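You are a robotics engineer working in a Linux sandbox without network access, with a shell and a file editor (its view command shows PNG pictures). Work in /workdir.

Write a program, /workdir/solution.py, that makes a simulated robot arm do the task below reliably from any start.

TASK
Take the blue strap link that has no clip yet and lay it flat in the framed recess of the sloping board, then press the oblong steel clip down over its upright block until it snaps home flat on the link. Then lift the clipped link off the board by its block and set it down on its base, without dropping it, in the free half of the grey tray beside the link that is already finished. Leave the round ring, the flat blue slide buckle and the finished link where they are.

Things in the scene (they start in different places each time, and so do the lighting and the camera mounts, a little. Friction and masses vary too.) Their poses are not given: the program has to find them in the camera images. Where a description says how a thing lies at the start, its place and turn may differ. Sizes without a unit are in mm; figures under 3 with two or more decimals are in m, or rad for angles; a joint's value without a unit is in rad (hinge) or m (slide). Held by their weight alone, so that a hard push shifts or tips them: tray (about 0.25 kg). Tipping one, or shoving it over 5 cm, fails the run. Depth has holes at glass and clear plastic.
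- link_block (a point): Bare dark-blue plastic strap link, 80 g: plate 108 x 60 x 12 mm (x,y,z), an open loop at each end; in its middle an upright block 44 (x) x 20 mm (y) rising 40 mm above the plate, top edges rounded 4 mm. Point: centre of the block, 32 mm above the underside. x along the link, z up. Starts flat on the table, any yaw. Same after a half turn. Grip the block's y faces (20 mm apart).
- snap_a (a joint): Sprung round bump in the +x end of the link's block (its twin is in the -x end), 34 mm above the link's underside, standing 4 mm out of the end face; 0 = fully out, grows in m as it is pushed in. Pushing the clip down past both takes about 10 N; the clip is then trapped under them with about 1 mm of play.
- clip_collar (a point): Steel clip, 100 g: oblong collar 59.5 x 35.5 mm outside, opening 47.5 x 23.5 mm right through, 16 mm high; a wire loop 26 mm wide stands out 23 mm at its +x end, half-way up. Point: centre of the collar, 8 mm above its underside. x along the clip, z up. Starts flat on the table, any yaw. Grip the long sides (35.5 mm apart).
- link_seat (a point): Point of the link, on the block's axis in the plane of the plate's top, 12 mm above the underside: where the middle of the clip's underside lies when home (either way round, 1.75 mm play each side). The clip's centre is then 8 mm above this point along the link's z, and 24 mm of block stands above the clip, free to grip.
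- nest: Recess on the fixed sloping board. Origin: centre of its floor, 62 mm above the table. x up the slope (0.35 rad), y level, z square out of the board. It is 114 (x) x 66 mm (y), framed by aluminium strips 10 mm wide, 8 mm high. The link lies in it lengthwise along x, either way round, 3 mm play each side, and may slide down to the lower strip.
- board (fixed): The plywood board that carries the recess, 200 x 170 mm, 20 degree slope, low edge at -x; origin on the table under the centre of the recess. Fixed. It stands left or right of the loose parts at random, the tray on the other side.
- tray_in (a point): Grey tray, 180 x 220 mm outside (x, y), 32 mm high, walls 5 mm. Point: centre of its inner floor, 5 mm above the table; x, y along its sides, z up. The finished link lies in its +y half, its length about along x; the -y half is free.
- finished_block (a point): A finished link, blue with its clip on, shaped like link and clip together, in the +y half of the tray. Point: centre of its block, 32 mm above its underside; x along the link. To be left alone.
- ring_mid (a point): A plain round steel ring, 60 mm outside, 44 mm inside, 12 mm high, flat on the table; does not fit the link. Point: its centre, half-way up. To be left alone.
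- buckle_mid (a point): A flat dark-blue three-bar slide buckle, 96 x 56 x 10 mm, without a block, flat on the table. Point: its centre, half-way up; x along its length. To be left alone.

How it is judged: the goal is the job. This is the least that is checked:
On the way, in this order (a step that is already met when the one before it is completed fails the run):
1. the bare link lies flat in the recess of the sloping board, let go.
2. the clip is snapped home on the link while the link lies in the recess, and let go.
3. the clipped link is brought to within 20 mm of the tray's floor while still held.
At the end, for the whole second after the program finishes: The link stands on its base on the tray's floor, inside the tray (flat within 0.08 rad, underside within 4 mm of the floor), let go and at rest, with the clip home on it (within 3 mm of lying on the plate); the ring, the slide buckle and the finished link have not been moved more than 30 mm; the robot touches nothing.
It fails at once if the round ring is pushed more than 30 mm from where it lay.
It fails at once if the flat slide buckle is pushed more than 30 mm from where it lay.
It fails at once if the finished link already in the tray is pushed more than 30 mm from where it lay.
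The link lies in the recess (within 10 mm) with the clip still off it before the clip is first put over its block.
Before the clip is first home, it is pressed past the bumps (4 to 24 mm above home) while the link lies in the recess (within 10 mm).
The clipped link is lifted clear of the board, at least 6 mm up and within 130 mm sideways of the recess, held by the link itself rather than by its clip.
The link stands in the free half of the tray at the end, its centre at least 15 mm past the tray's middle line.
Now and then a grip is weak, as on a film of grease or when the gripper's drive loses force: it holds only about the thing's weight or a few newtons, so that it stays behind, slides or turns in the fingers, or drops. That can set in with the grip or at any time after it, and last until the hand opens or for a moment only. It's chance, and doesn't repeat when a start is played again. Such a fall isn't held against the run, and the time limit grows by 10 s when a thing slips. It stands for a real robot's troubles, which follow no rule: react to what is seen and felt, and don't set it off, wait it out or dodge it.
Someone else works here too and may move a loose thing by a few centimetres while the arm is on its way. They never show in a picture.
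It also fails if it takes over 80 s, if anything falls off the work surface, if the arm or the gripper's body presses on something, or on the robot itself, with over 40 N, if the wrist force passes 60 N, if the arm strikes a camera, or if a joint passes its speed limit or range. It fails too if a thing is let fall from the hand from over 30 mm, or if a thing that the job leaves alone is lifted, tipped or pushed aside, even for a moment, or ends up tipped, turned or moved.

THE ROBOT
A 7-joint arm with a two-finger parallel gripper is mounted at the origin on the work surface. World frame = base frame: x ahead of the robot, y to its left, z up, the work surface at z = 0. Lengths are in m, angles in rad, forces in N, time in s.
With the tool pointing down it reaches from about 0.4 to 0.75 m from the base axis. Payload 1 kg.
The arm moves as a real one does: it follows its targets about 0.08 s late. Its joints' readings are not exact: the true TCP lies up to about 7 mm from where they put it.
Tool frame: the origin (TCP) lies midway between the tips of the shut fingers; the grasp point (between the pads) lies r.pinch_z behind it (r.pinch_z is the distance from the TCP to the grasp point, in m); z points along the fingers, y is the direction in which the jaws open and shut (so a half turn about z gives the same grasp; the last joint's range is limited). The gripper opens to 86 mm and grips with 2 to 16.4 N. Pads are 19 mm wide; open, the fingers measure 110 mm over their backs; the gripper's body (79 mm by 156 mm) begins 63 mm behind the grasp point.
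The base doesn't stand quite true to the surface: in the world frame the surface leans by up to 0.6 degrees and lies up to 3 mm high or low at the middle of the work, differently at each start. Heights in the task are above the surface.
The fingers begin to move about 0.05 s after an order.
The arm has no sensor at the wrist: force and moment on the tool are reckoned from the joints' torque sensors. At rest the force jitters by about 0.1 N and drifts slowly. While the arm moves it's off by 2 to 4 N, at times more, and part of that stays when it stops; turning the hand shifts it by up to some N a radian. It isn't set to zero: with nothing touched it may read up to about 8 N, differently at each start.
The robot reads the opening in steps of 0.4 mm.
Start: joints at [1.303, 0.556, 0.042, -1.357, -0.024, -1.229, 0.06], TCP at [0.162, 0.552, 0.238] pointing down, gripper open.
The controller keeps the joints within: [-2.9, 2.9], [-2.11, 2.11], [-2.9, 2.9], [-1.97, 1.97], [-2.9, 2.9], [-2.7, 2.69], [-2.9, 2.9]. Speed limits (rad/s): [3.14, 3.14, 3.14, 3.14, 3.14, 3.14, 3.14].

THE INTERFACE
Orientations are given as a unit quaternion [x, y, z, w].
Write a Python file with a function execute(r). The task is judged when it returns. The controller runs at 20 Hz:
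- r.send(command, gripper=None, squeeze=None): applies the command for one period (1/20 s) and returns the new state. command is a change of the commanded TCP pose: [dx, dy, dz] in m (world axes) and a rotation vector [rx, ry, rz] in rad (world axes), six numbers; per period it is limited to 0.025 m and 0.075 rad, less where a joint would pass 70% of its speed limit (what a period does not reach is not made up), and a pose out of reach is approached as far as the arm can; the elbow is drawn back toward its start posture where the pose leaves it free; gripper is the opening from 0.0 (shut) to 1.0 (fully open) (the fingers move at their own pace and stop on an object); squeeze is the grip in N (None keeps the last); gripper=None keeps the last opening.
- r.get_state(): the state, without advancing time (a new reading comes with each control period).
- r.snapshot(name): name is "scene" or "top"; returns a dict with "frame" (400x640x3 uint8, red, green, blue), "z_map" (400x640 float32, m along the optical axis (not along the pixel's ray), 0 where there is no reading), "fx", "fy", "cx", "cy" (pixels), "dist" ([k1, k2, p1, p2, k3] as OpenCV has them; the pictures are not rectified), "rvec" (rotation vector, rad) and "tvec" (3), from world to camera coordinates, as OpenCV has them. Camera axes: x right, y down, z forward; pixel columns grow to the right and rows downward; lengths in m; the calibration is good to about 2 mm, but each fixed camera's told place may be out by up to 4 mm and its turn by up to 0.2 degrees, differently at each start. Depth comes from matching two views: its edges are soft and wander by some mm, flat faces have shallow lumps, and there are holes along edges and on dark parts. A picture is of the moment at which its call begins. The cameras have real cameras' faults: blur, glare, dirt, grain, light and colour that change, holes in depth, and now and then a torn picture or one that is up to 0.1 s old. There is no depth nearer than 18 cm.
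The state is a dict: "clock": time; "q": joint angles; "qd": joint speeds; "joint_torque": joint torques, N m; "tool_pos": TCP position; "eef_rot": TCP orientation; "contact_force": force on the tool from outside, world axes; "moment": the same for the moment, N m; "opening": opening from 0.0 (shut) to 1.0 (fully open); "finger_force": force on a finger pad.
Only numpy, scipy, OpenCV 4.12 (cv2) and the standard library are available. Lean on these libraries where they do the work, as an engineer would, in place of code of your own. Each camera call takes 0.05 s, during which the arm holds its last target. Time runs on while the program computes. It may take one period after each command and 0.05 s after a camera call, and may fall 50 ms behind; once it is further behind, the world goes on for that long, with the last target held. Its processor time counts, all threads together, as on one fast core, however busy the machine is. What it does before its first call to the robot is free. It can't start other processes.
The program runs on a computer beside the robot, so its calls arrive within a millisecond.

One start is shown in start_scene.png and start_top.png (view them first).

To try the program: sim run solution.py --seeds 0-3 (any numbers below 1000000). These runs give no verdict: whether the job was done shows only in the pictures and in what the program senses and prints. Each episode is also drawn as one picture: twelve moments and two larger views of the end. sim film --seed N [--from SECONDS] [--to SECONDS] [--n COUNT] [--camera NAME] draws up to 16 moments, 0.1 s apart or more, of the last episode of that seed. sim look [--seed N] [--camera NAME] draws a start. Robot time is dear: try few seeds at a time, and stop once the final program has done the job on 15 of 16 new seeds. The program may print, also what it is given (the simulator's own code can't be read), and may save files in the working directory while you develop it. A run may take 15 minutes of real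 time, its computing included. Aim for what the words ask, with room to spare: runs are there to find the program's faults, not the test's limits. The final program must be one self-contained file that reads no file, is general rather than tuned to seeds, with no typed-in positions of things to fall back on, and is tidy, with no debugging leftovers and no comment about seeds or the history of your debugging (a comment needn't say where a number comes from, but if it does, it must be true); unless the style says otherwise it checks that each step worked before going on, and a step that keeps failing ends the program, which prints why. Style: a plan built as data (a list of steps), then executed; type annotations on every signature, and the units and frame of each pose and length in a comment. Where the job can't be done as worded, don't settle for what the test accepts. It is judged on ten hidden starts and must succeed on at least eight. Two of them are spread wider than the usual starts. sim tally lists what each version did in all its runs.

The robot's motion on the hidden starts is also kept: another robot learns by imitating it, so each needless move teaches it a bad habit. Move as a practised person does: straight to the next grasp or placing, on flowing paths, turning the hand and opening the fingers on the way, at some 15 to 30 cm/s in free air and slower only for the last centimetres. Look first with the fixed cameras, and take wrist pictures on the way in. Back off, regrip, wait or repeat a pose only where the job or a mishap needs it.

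View /workdir/start_scene.png

View /workdir/start_top.png

```bash
cd /workdir; ls -la; sim --help; sim run --help; sim look --help; sim film --help; sim tally; nproc; python3 -V; python3 -c "import numpy, scipy, cv2; print(numpy.__version__, scipy.__version__, cv2.__version__)"; python3 -c "import matplotlib"
```

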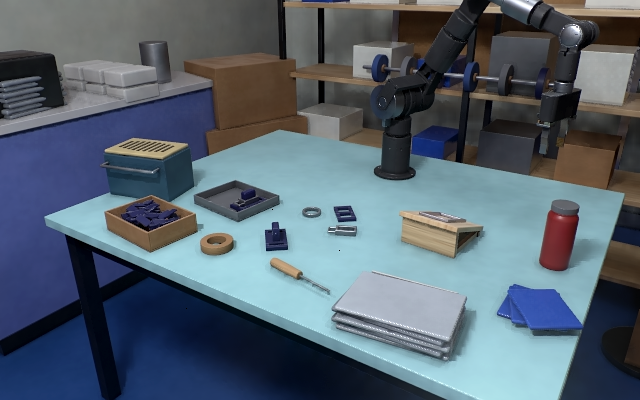

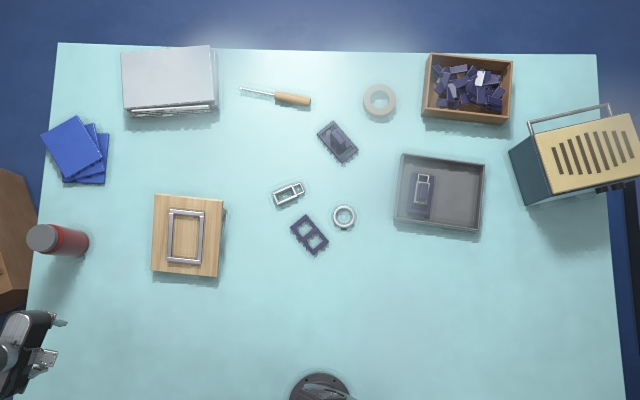

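```text
total 540
drwxr-xr-x  3 agent agent   4096 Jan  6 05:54 .
drwxr-xr-x 23 root  root    4096 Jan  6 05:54 ..
drwxr-xr-x  2 agent agent   4096 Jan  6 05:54 pics
-rw-r--r--  1 agent agent 290703 Jan  1  1970 start_scene.png
-rw-r--r--  1 agent agent 246513 Jan  1  1970 start_top.png
usage: sim [-h] {run,look,film,tally} ...

positional arguments:
  {run,look,film,tally}

options:
  -h, --help            show this help message and exit
usage: sim run [-h] [--seeds SEEDS] [--film] program

positional arguments:
  program

options:
  -h, --help     show this help message and exit
  --seeds SEEDS
  --film
usage: sim look [-h] [--seed SEED] [--camera CAMERA]

options:
  -h, --help       show this help message and exit
  --seed SEED
  --camera CAMERA
usage: sim film [-h] [--seed SEED] [--from START] [--to STOP] [--n N]
                [--camera CAMERA]

options:
  -h, --help       show this help message and exit
  --seed SEED
  --from START
  --to STOP
  --n N
  --camera CAMERA
no runs yet
4
Python 3.13.15
2.3.5 1.16.1 4.12.0
Traceback (most recent call last):
  File "<string>", line 1, in <module>
    import matplotlib
ModuleNotFoundError: No module named 'matplotlib'
```

```bash
cd /workdir; mkdir -p dev data; cat > dev/cap.py <<'E'
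import pickle, os, time, numpy as np
def execute(r):
    s=r.get_state()
    out={'state':s,'top':[],'scene':[]}
    for i in range(4):
        out['top'].append(r.snapshot('top')); out['scene'].append(r.snapshot('scene'))
    n=len(os.listdir('/workdir/data'))
    print(r.pinch_z, [a for a in dir(r) if not a.startswith('_')], s, r.get_state()['clock'])
    for k in ('top','scene'): print({a:b for a,b in out[k][0].items() if a not in('frame','z_map')})
    pickle.dump(out,open('/workdir/data/c%02d.pkl'%n,'wb'))
    print(n)
E
time sim run dev/cap.py --seeds 0-1; ls data pics
```

```text
seed 0: ran (1.7 s)
  peaks (forces smoothed over 0.04 s; joint_speed as a share of its limit): {'wrist_N': 0.13, 'joint_speed': 0.0}
  printed:
    0.0115 ['Unreachable', 'get_state', 'pinch_z', 'send', 'snapshot'] {'clock': 0.0, 'q': array([ 1.30253654,  0.55586581,  0.04361087, -1.3571419 , -0.02158013,
           -1.22946733,  0.0603341 ]), 'qd': array([-0.00610976, -0.00080367, -0.00340581,  0.0008394 , -0.00190679,
            0.00166785,  0.00027037]), 'joint_torque': array([  0.61373758, -41.11001079,  -1.32011339,  12.59897884,
            -0.33265301,  -0.37859015,  -0.06377148]), 'tool_pos': array([0.1602872 , 0.55211814, 0.238207  ]), 'eef_rot': array([ 0.80015382,  0.59979334, -0.00100376, -0.00090238]), 'contact_force': array([ 1.32515863,  1.04965681, -1.66266129]), 'moment': array([ 0.12861618, -0.29528131, -0.08499218]), 'finger_force': 0.0, 'opening': 1.0016366612111294} 0.4
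    {'fx': 500.2, 'fy': 500.2, 'cx': 316.6, 'cy': 198.5, 'dist': array([0.069, 0.   , 0.   , 0.   , 0.   ]), 'rvec': array([ 2.11443672, -2.12770511,  0.19652528]), 'tvec': array([0.01605877, 0.52272813, 1.24397735])}
    {'fx': 513.8888888888889, 'fy': 513.8888888888889, 'cx': 319.5, 'cy': 199.5, 'dist': array([0., 0., 0., 0., 0.]), 'rvec': array([ 1.06760432,  2.00578619, -1.28901977]), 'tvec': array([ 0.25397963, -0.12104764,  1.96215799])}
    0
seed 1: ran (1.7 s)
  peaks (forces smoothed over 0.04 s; joint_speed as a share of its limit): {'wrist_N': 0.9, 'joint_speed': 0.01}
  printed:
    0.0115 ['Unreachable', 'get_state', 'pinch_z', 'send', 'snapshot'] {'clock': 0.0, 'q': array([ 1.30283433,  0.56652397,  0.04385441, -1.35827359, -0.0212819 ,
           -1.22950305,  0.06029254]), 'qd': array([-4.60372482e-03,  1.27635642e-02,  2.35094619e-03, -6.54901126e-03,
            2.21552208e-03,  3.08046417e-03,  6.94706078e-06]), 'joint_torque': array([-8.82072188e-03, -2.99116987e+01, -1.49966015e+00,  1.32640439e+01,
           -6.91630850e-01,  3.91579243e-01, -6.08724693e-02]), 'tool_pos': array([0.15966729, 0.55126773, 0.23168704]), 'eef_rot': array([ 0.80000205,  0.59996375, -0.00579383,  0.00257916]), 'contact_force': array([-0.25735471, -2.06822152, -0.45754335]), 'moment': array([-0.07943589,  0.01495003, -0.07201689]), 'finger_force': 0.0, 'opening': 1.0016366612111294} 0.4
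    {'fx': 500.2, 'fy': 500.2, 'cx': 316.6, 'cy': 198.5, 'dist': array([0.069, 0.   , 0.   , 0.   , 0.   ]), 'rvec': array([ 2.10190816, -2.14527166,  0.19841199]), 'tvec': array([0.03476752, 0.51902858, 1.26814227])}
    {'fx': 513.8888888888889, 'fy': 513.8888888888889, 'cx': 319.5, 'cy': 199.5, 'dist': array([0., 0., 0., 0., 0.]), 'rvec': array([ 1.07257431,  1.96941288, -1.30298232]), 'tvec': array([ 0.2425343 , -0.11845898,  1.94452013])}
    1
2 run
data:
c00.pkl
c01.pkl

pics:

real	0m18.142s
user	0m0.065s
sys	0m0.017s
```

```bash
cd /workdir; cat > dev/v.py <<'E'
import pickle,sys,numpy as np,cv2
from scipy.spatial.transform import Rotation as R
def cloud(s):
    u,v=np.meshgrid(np.arange(640),np.arange(400))
    K=np.array([[s['fx'],0,s['cx']],[0,s['fy'],s['cy']],[0,0,1]])
    n=cv2.undistortPoints(np.stack([u,v],-1).reshape(-1,1,2).astype(float),K,s['dist']).reshape(400,640,2)
    P=np.concatenate([n,np.ones((400,640,1))],-1)*s['z_map'][...,None]
    Rm=R.from_rotvec(s['rvec']).as_matrix()
    return (P-s['tvec'])@Rm, -Rm.T@s['tvec']
if __name__=='__main__':
  d=pickle.load(open(sys.argv[1],'rb'))
  for c,(x0,y0,x1,y1) in (('top',(130,90,530,300)),('scene',(150,140,550,350))):
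    s=d[c][0]; P,C=cloud(s); print(C)
    h=cv2.applyColorMap(np.clip((P[...,2]+.01)/.08*255,0,255).astype(np.uint8),cv2.COLORMAP_TURBO); h[s['z_map']==0]=0
    im=np.vstack([s['frame'][y0:y1,x0:x1,::-1],h[y0:y1,x0:x1]])
    cv2.imwrite(f'pics/{c}.png',cv2.resize(im,None,fx=3.5,fy=3.5,interpolation=cv2.INTER_NEAREST))
    zs=np.array([a['z_map'] for a in d[c]]); ok=(zs>0).all(0)
    print(c,np.median(zs.std(0)[y0:y1,x0:x1][ok[y0:y1,x0:x1]]))
E
python3 dev/v.py data/c01.pkl; sim look --seed 2; sim look --seed 2 --camera top; sim look --camera foo
```

View /workdir/pics/top.png

View /workdir/pics/scene.png

```text
[0.27571669 0.02662424 1.34240669]
top 0.0025760848
[1.68615134 0.77686436 0.63827064]
scene 0.003038078
picture: /workdir/pics/look_1.png
picture: /workdir/pics/look_2.png
refused: cameras: scene, top
```

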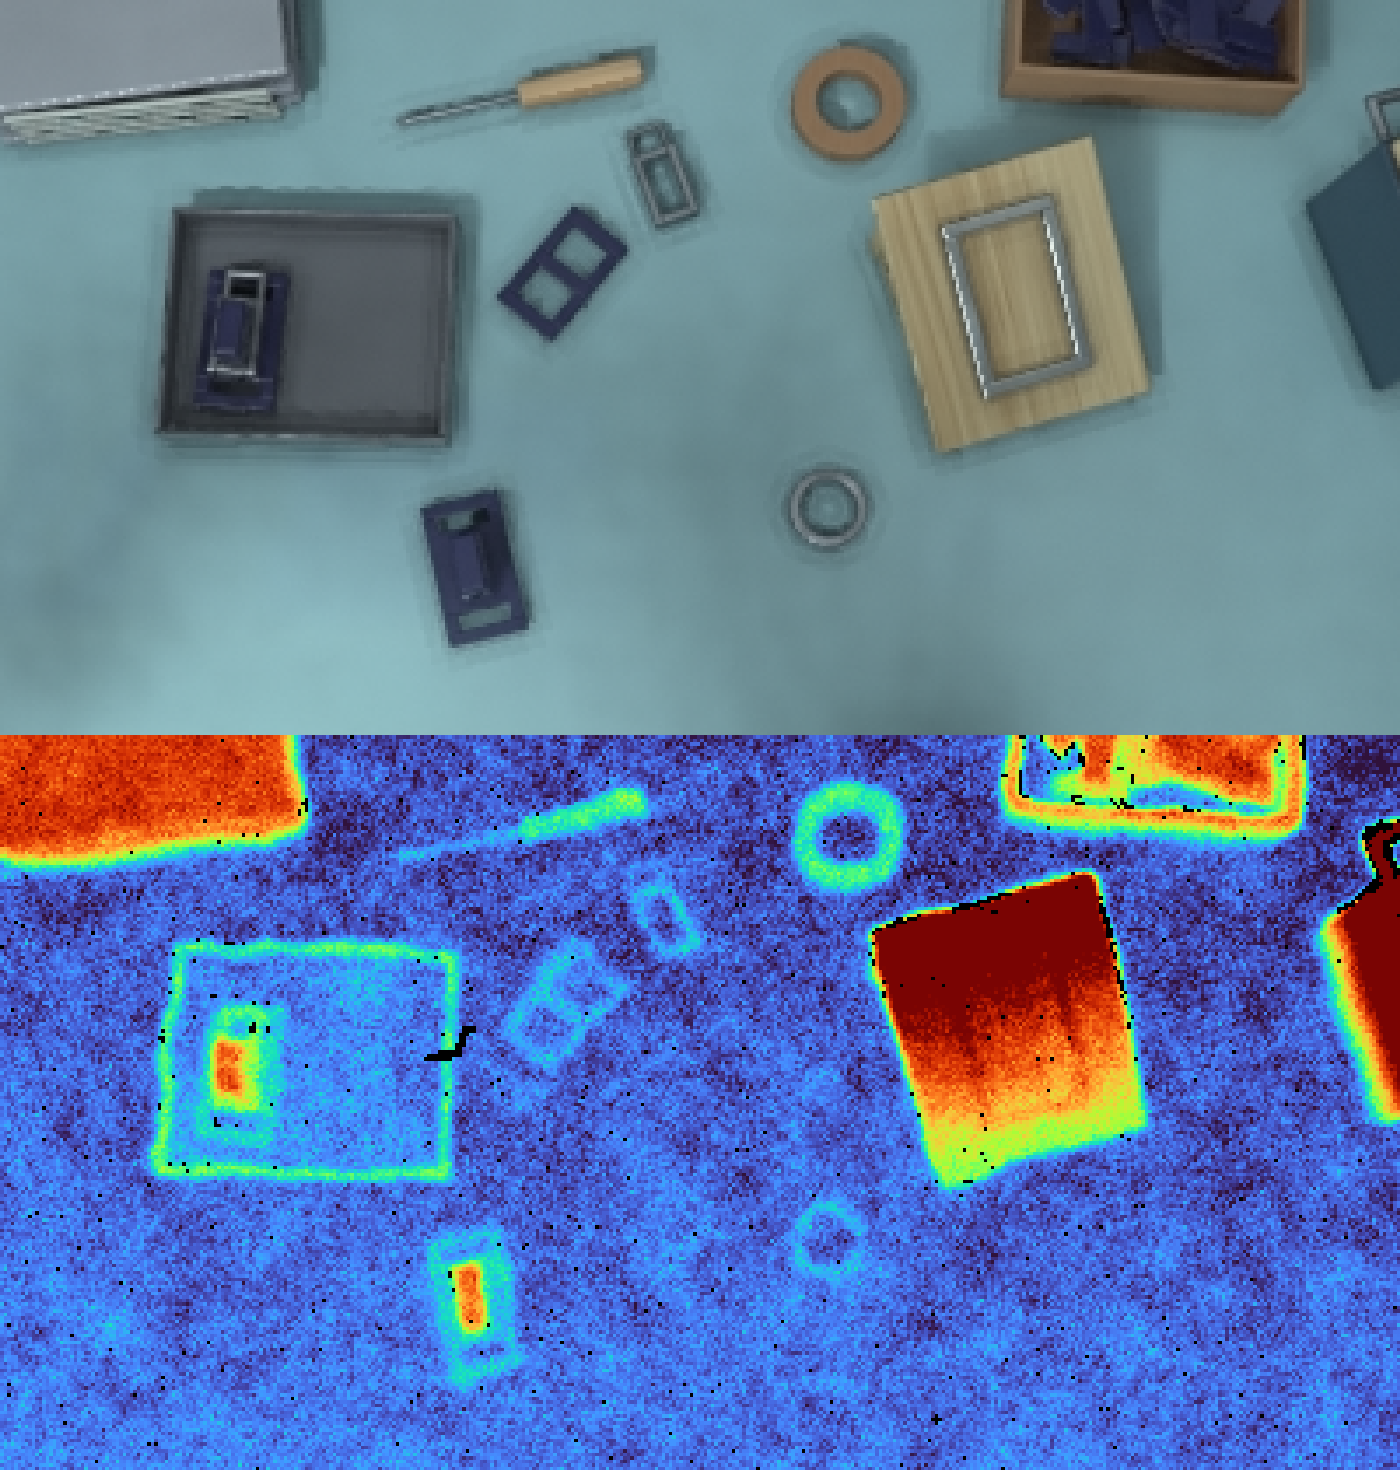

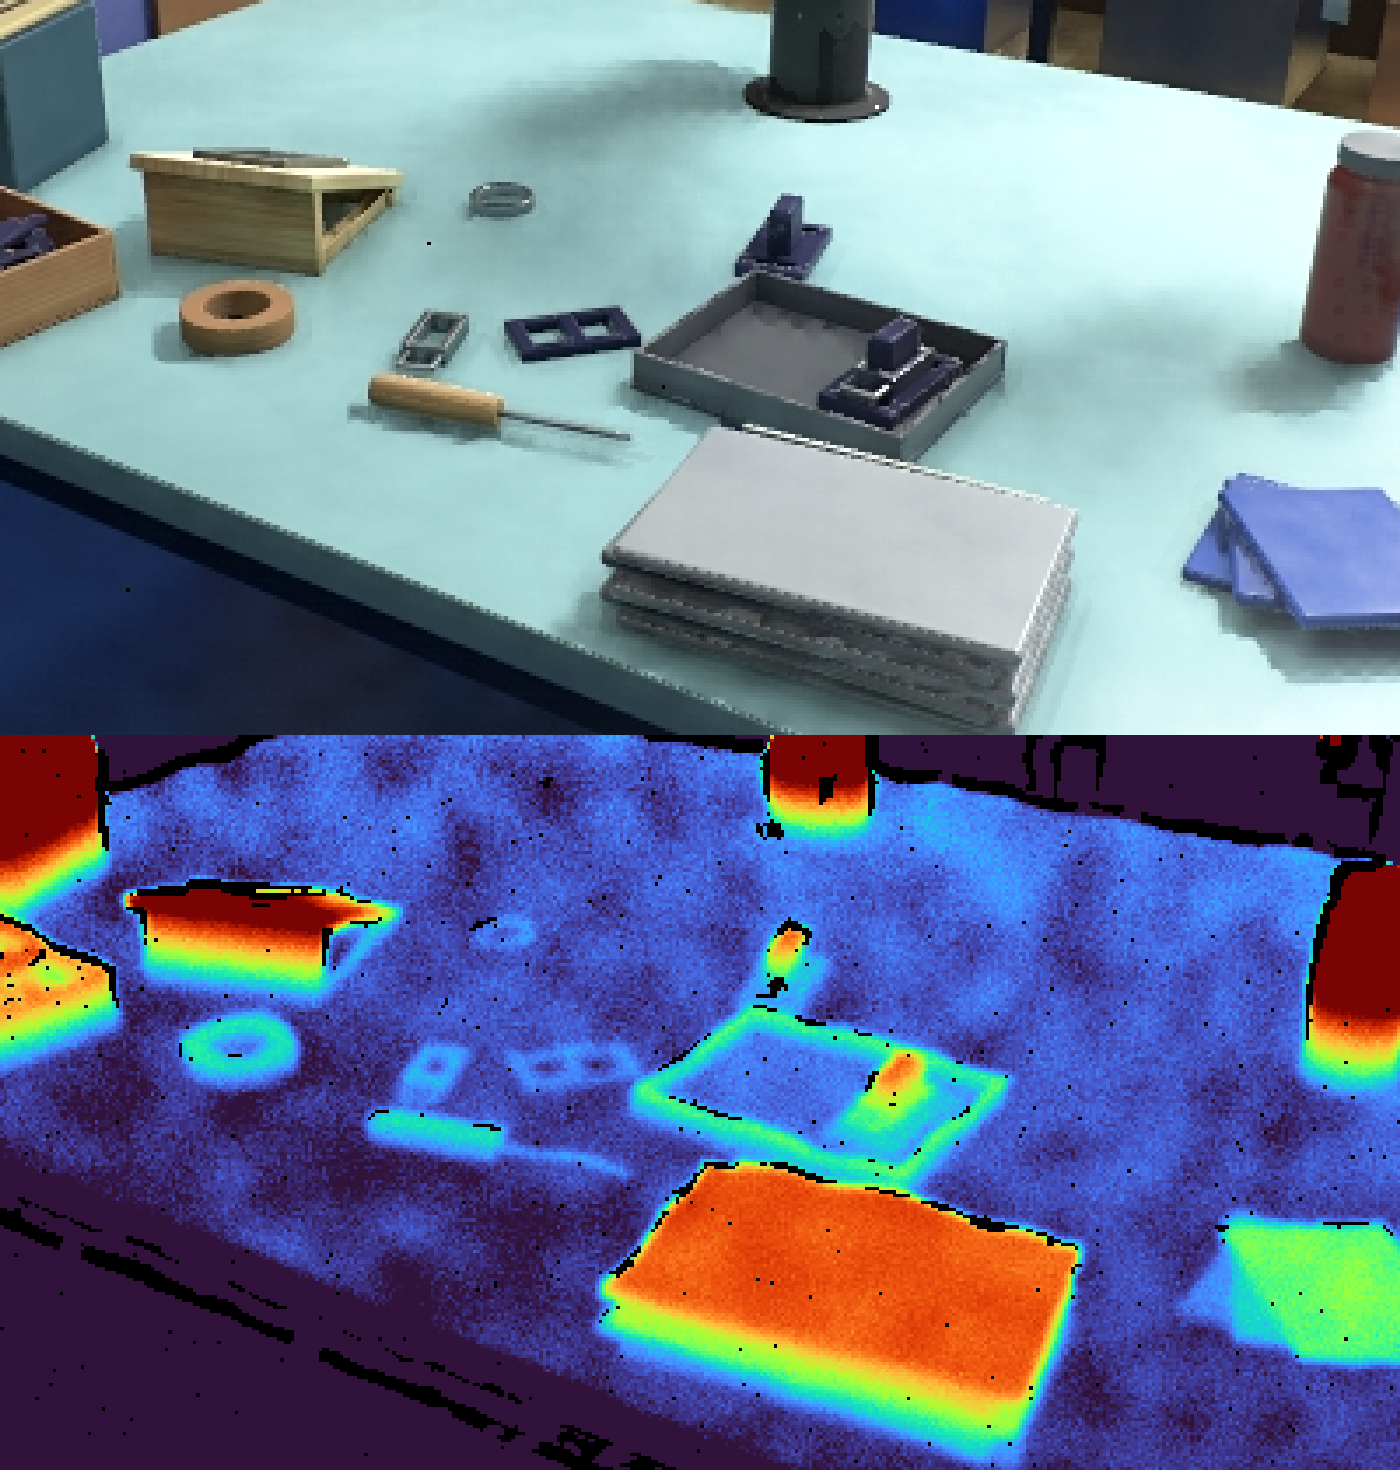

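```bash
cd /workdir; sed -i '/^    print(r.pinch_z/d;/^    for k in/d;s/range(4)/range(3)/' dev/cap.py; sim run dev/cap.py --seeds 2-11 | grep -v -e peaks -e printed; python3 - <<'E'
import pickle,cv2,numpy as np
ds=[pickle.load(open('data/c%02d.pkl'%i,'rb')) for i in range(12)]
for d in ds: print(np.round(d['state']['q'],4),np.round(d['state']['tool_pos'],4))
for c in('top','scene'):
    ims=[d[c][0]['frame'][...,::-1] for d in ds]
    cv2.imwrite(f'pics/{c}.png',np.vstack([np.hstack(ims[i:i+3]) for i in range(0,12,3)]))
E
```

View /workdir/pics/top.png

View /workdir/pics/scene.png

```text
seed 2: ran (1.6 s)
    2
seed 3: ran (1.6 s)
    4
seed 4: ran (1.6 s)
    5
seed 5: ran (1.6 s)
    3
seed 6: ran (1.6 s)
    7
seed 7: ran (1.6 s)
    9
seed 8: ran (1.6 s)
    6
seed 9: ran (1.6 s)
    8
seed 10: ran (1.6 s)
    10
seed 11: ran (1.6 s)
    11
10 run
[ 1.3025  0.5559  0.0436 -1.3571 -0.0216 -1.2295  0.0603] [0.1603 0.5521 0.2382]
[ 1.3028  0.5665  0.0439 -1.3583 -0.0213 -1.2295  0.0603] [0.1597 0.5513 0.2317]
[ 1.3026  0.5666  0.0438 -1.3583 -0.0214 -1.2294  0.0603] [0.1599 0.5512 0.2316]
[ 1.3026  0.5559  0.0436 -1.3572 -0.0216 -1.2294  0.0603] [0.1603 0.5521 0.2382]
[ 1.3023  0.5559  0.0434 -1.3571 -0.0216 -1.2294  0.0603] [0.1605 0.552  0.2382]
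[ 1.3027  0.5559  0.0436 -1.3571 -0.0215 -1.2295  0.0603] [0.1602 0.5521 0.2382]
[ 1.3027  0.5669  0.0439 -1.3663 -0.0212 -1.2294  0.0603] [0.1589 0.5479 0.2288]
[ 1.3028  0.5669  0.044  -1.3664 -0.0212 -1.2294  0.0603] [0.1588 0.5479 0.2288]
[ 1.3028  0.5665  0.0439 -1.3582 -0.0213 -1.2295  0.0603] [0.1597 0.5513 0.2317]
[ 1.3025  0.5666  0.0437 -1.3583 -0.0214 -1.2295  0.0603] [0.1599 0.5512 0.2316]
[ 1.3028  0.5666  0.0439 -1.3582 -0.0213 -1.2295  0.0603] [0.1597 0.5513 0.2317]
[ 1.3025  0.5665  0.0437 -1.3583 -0.0214 -1.2295  0.0603] [0.16   0.5512 0.2317]
```

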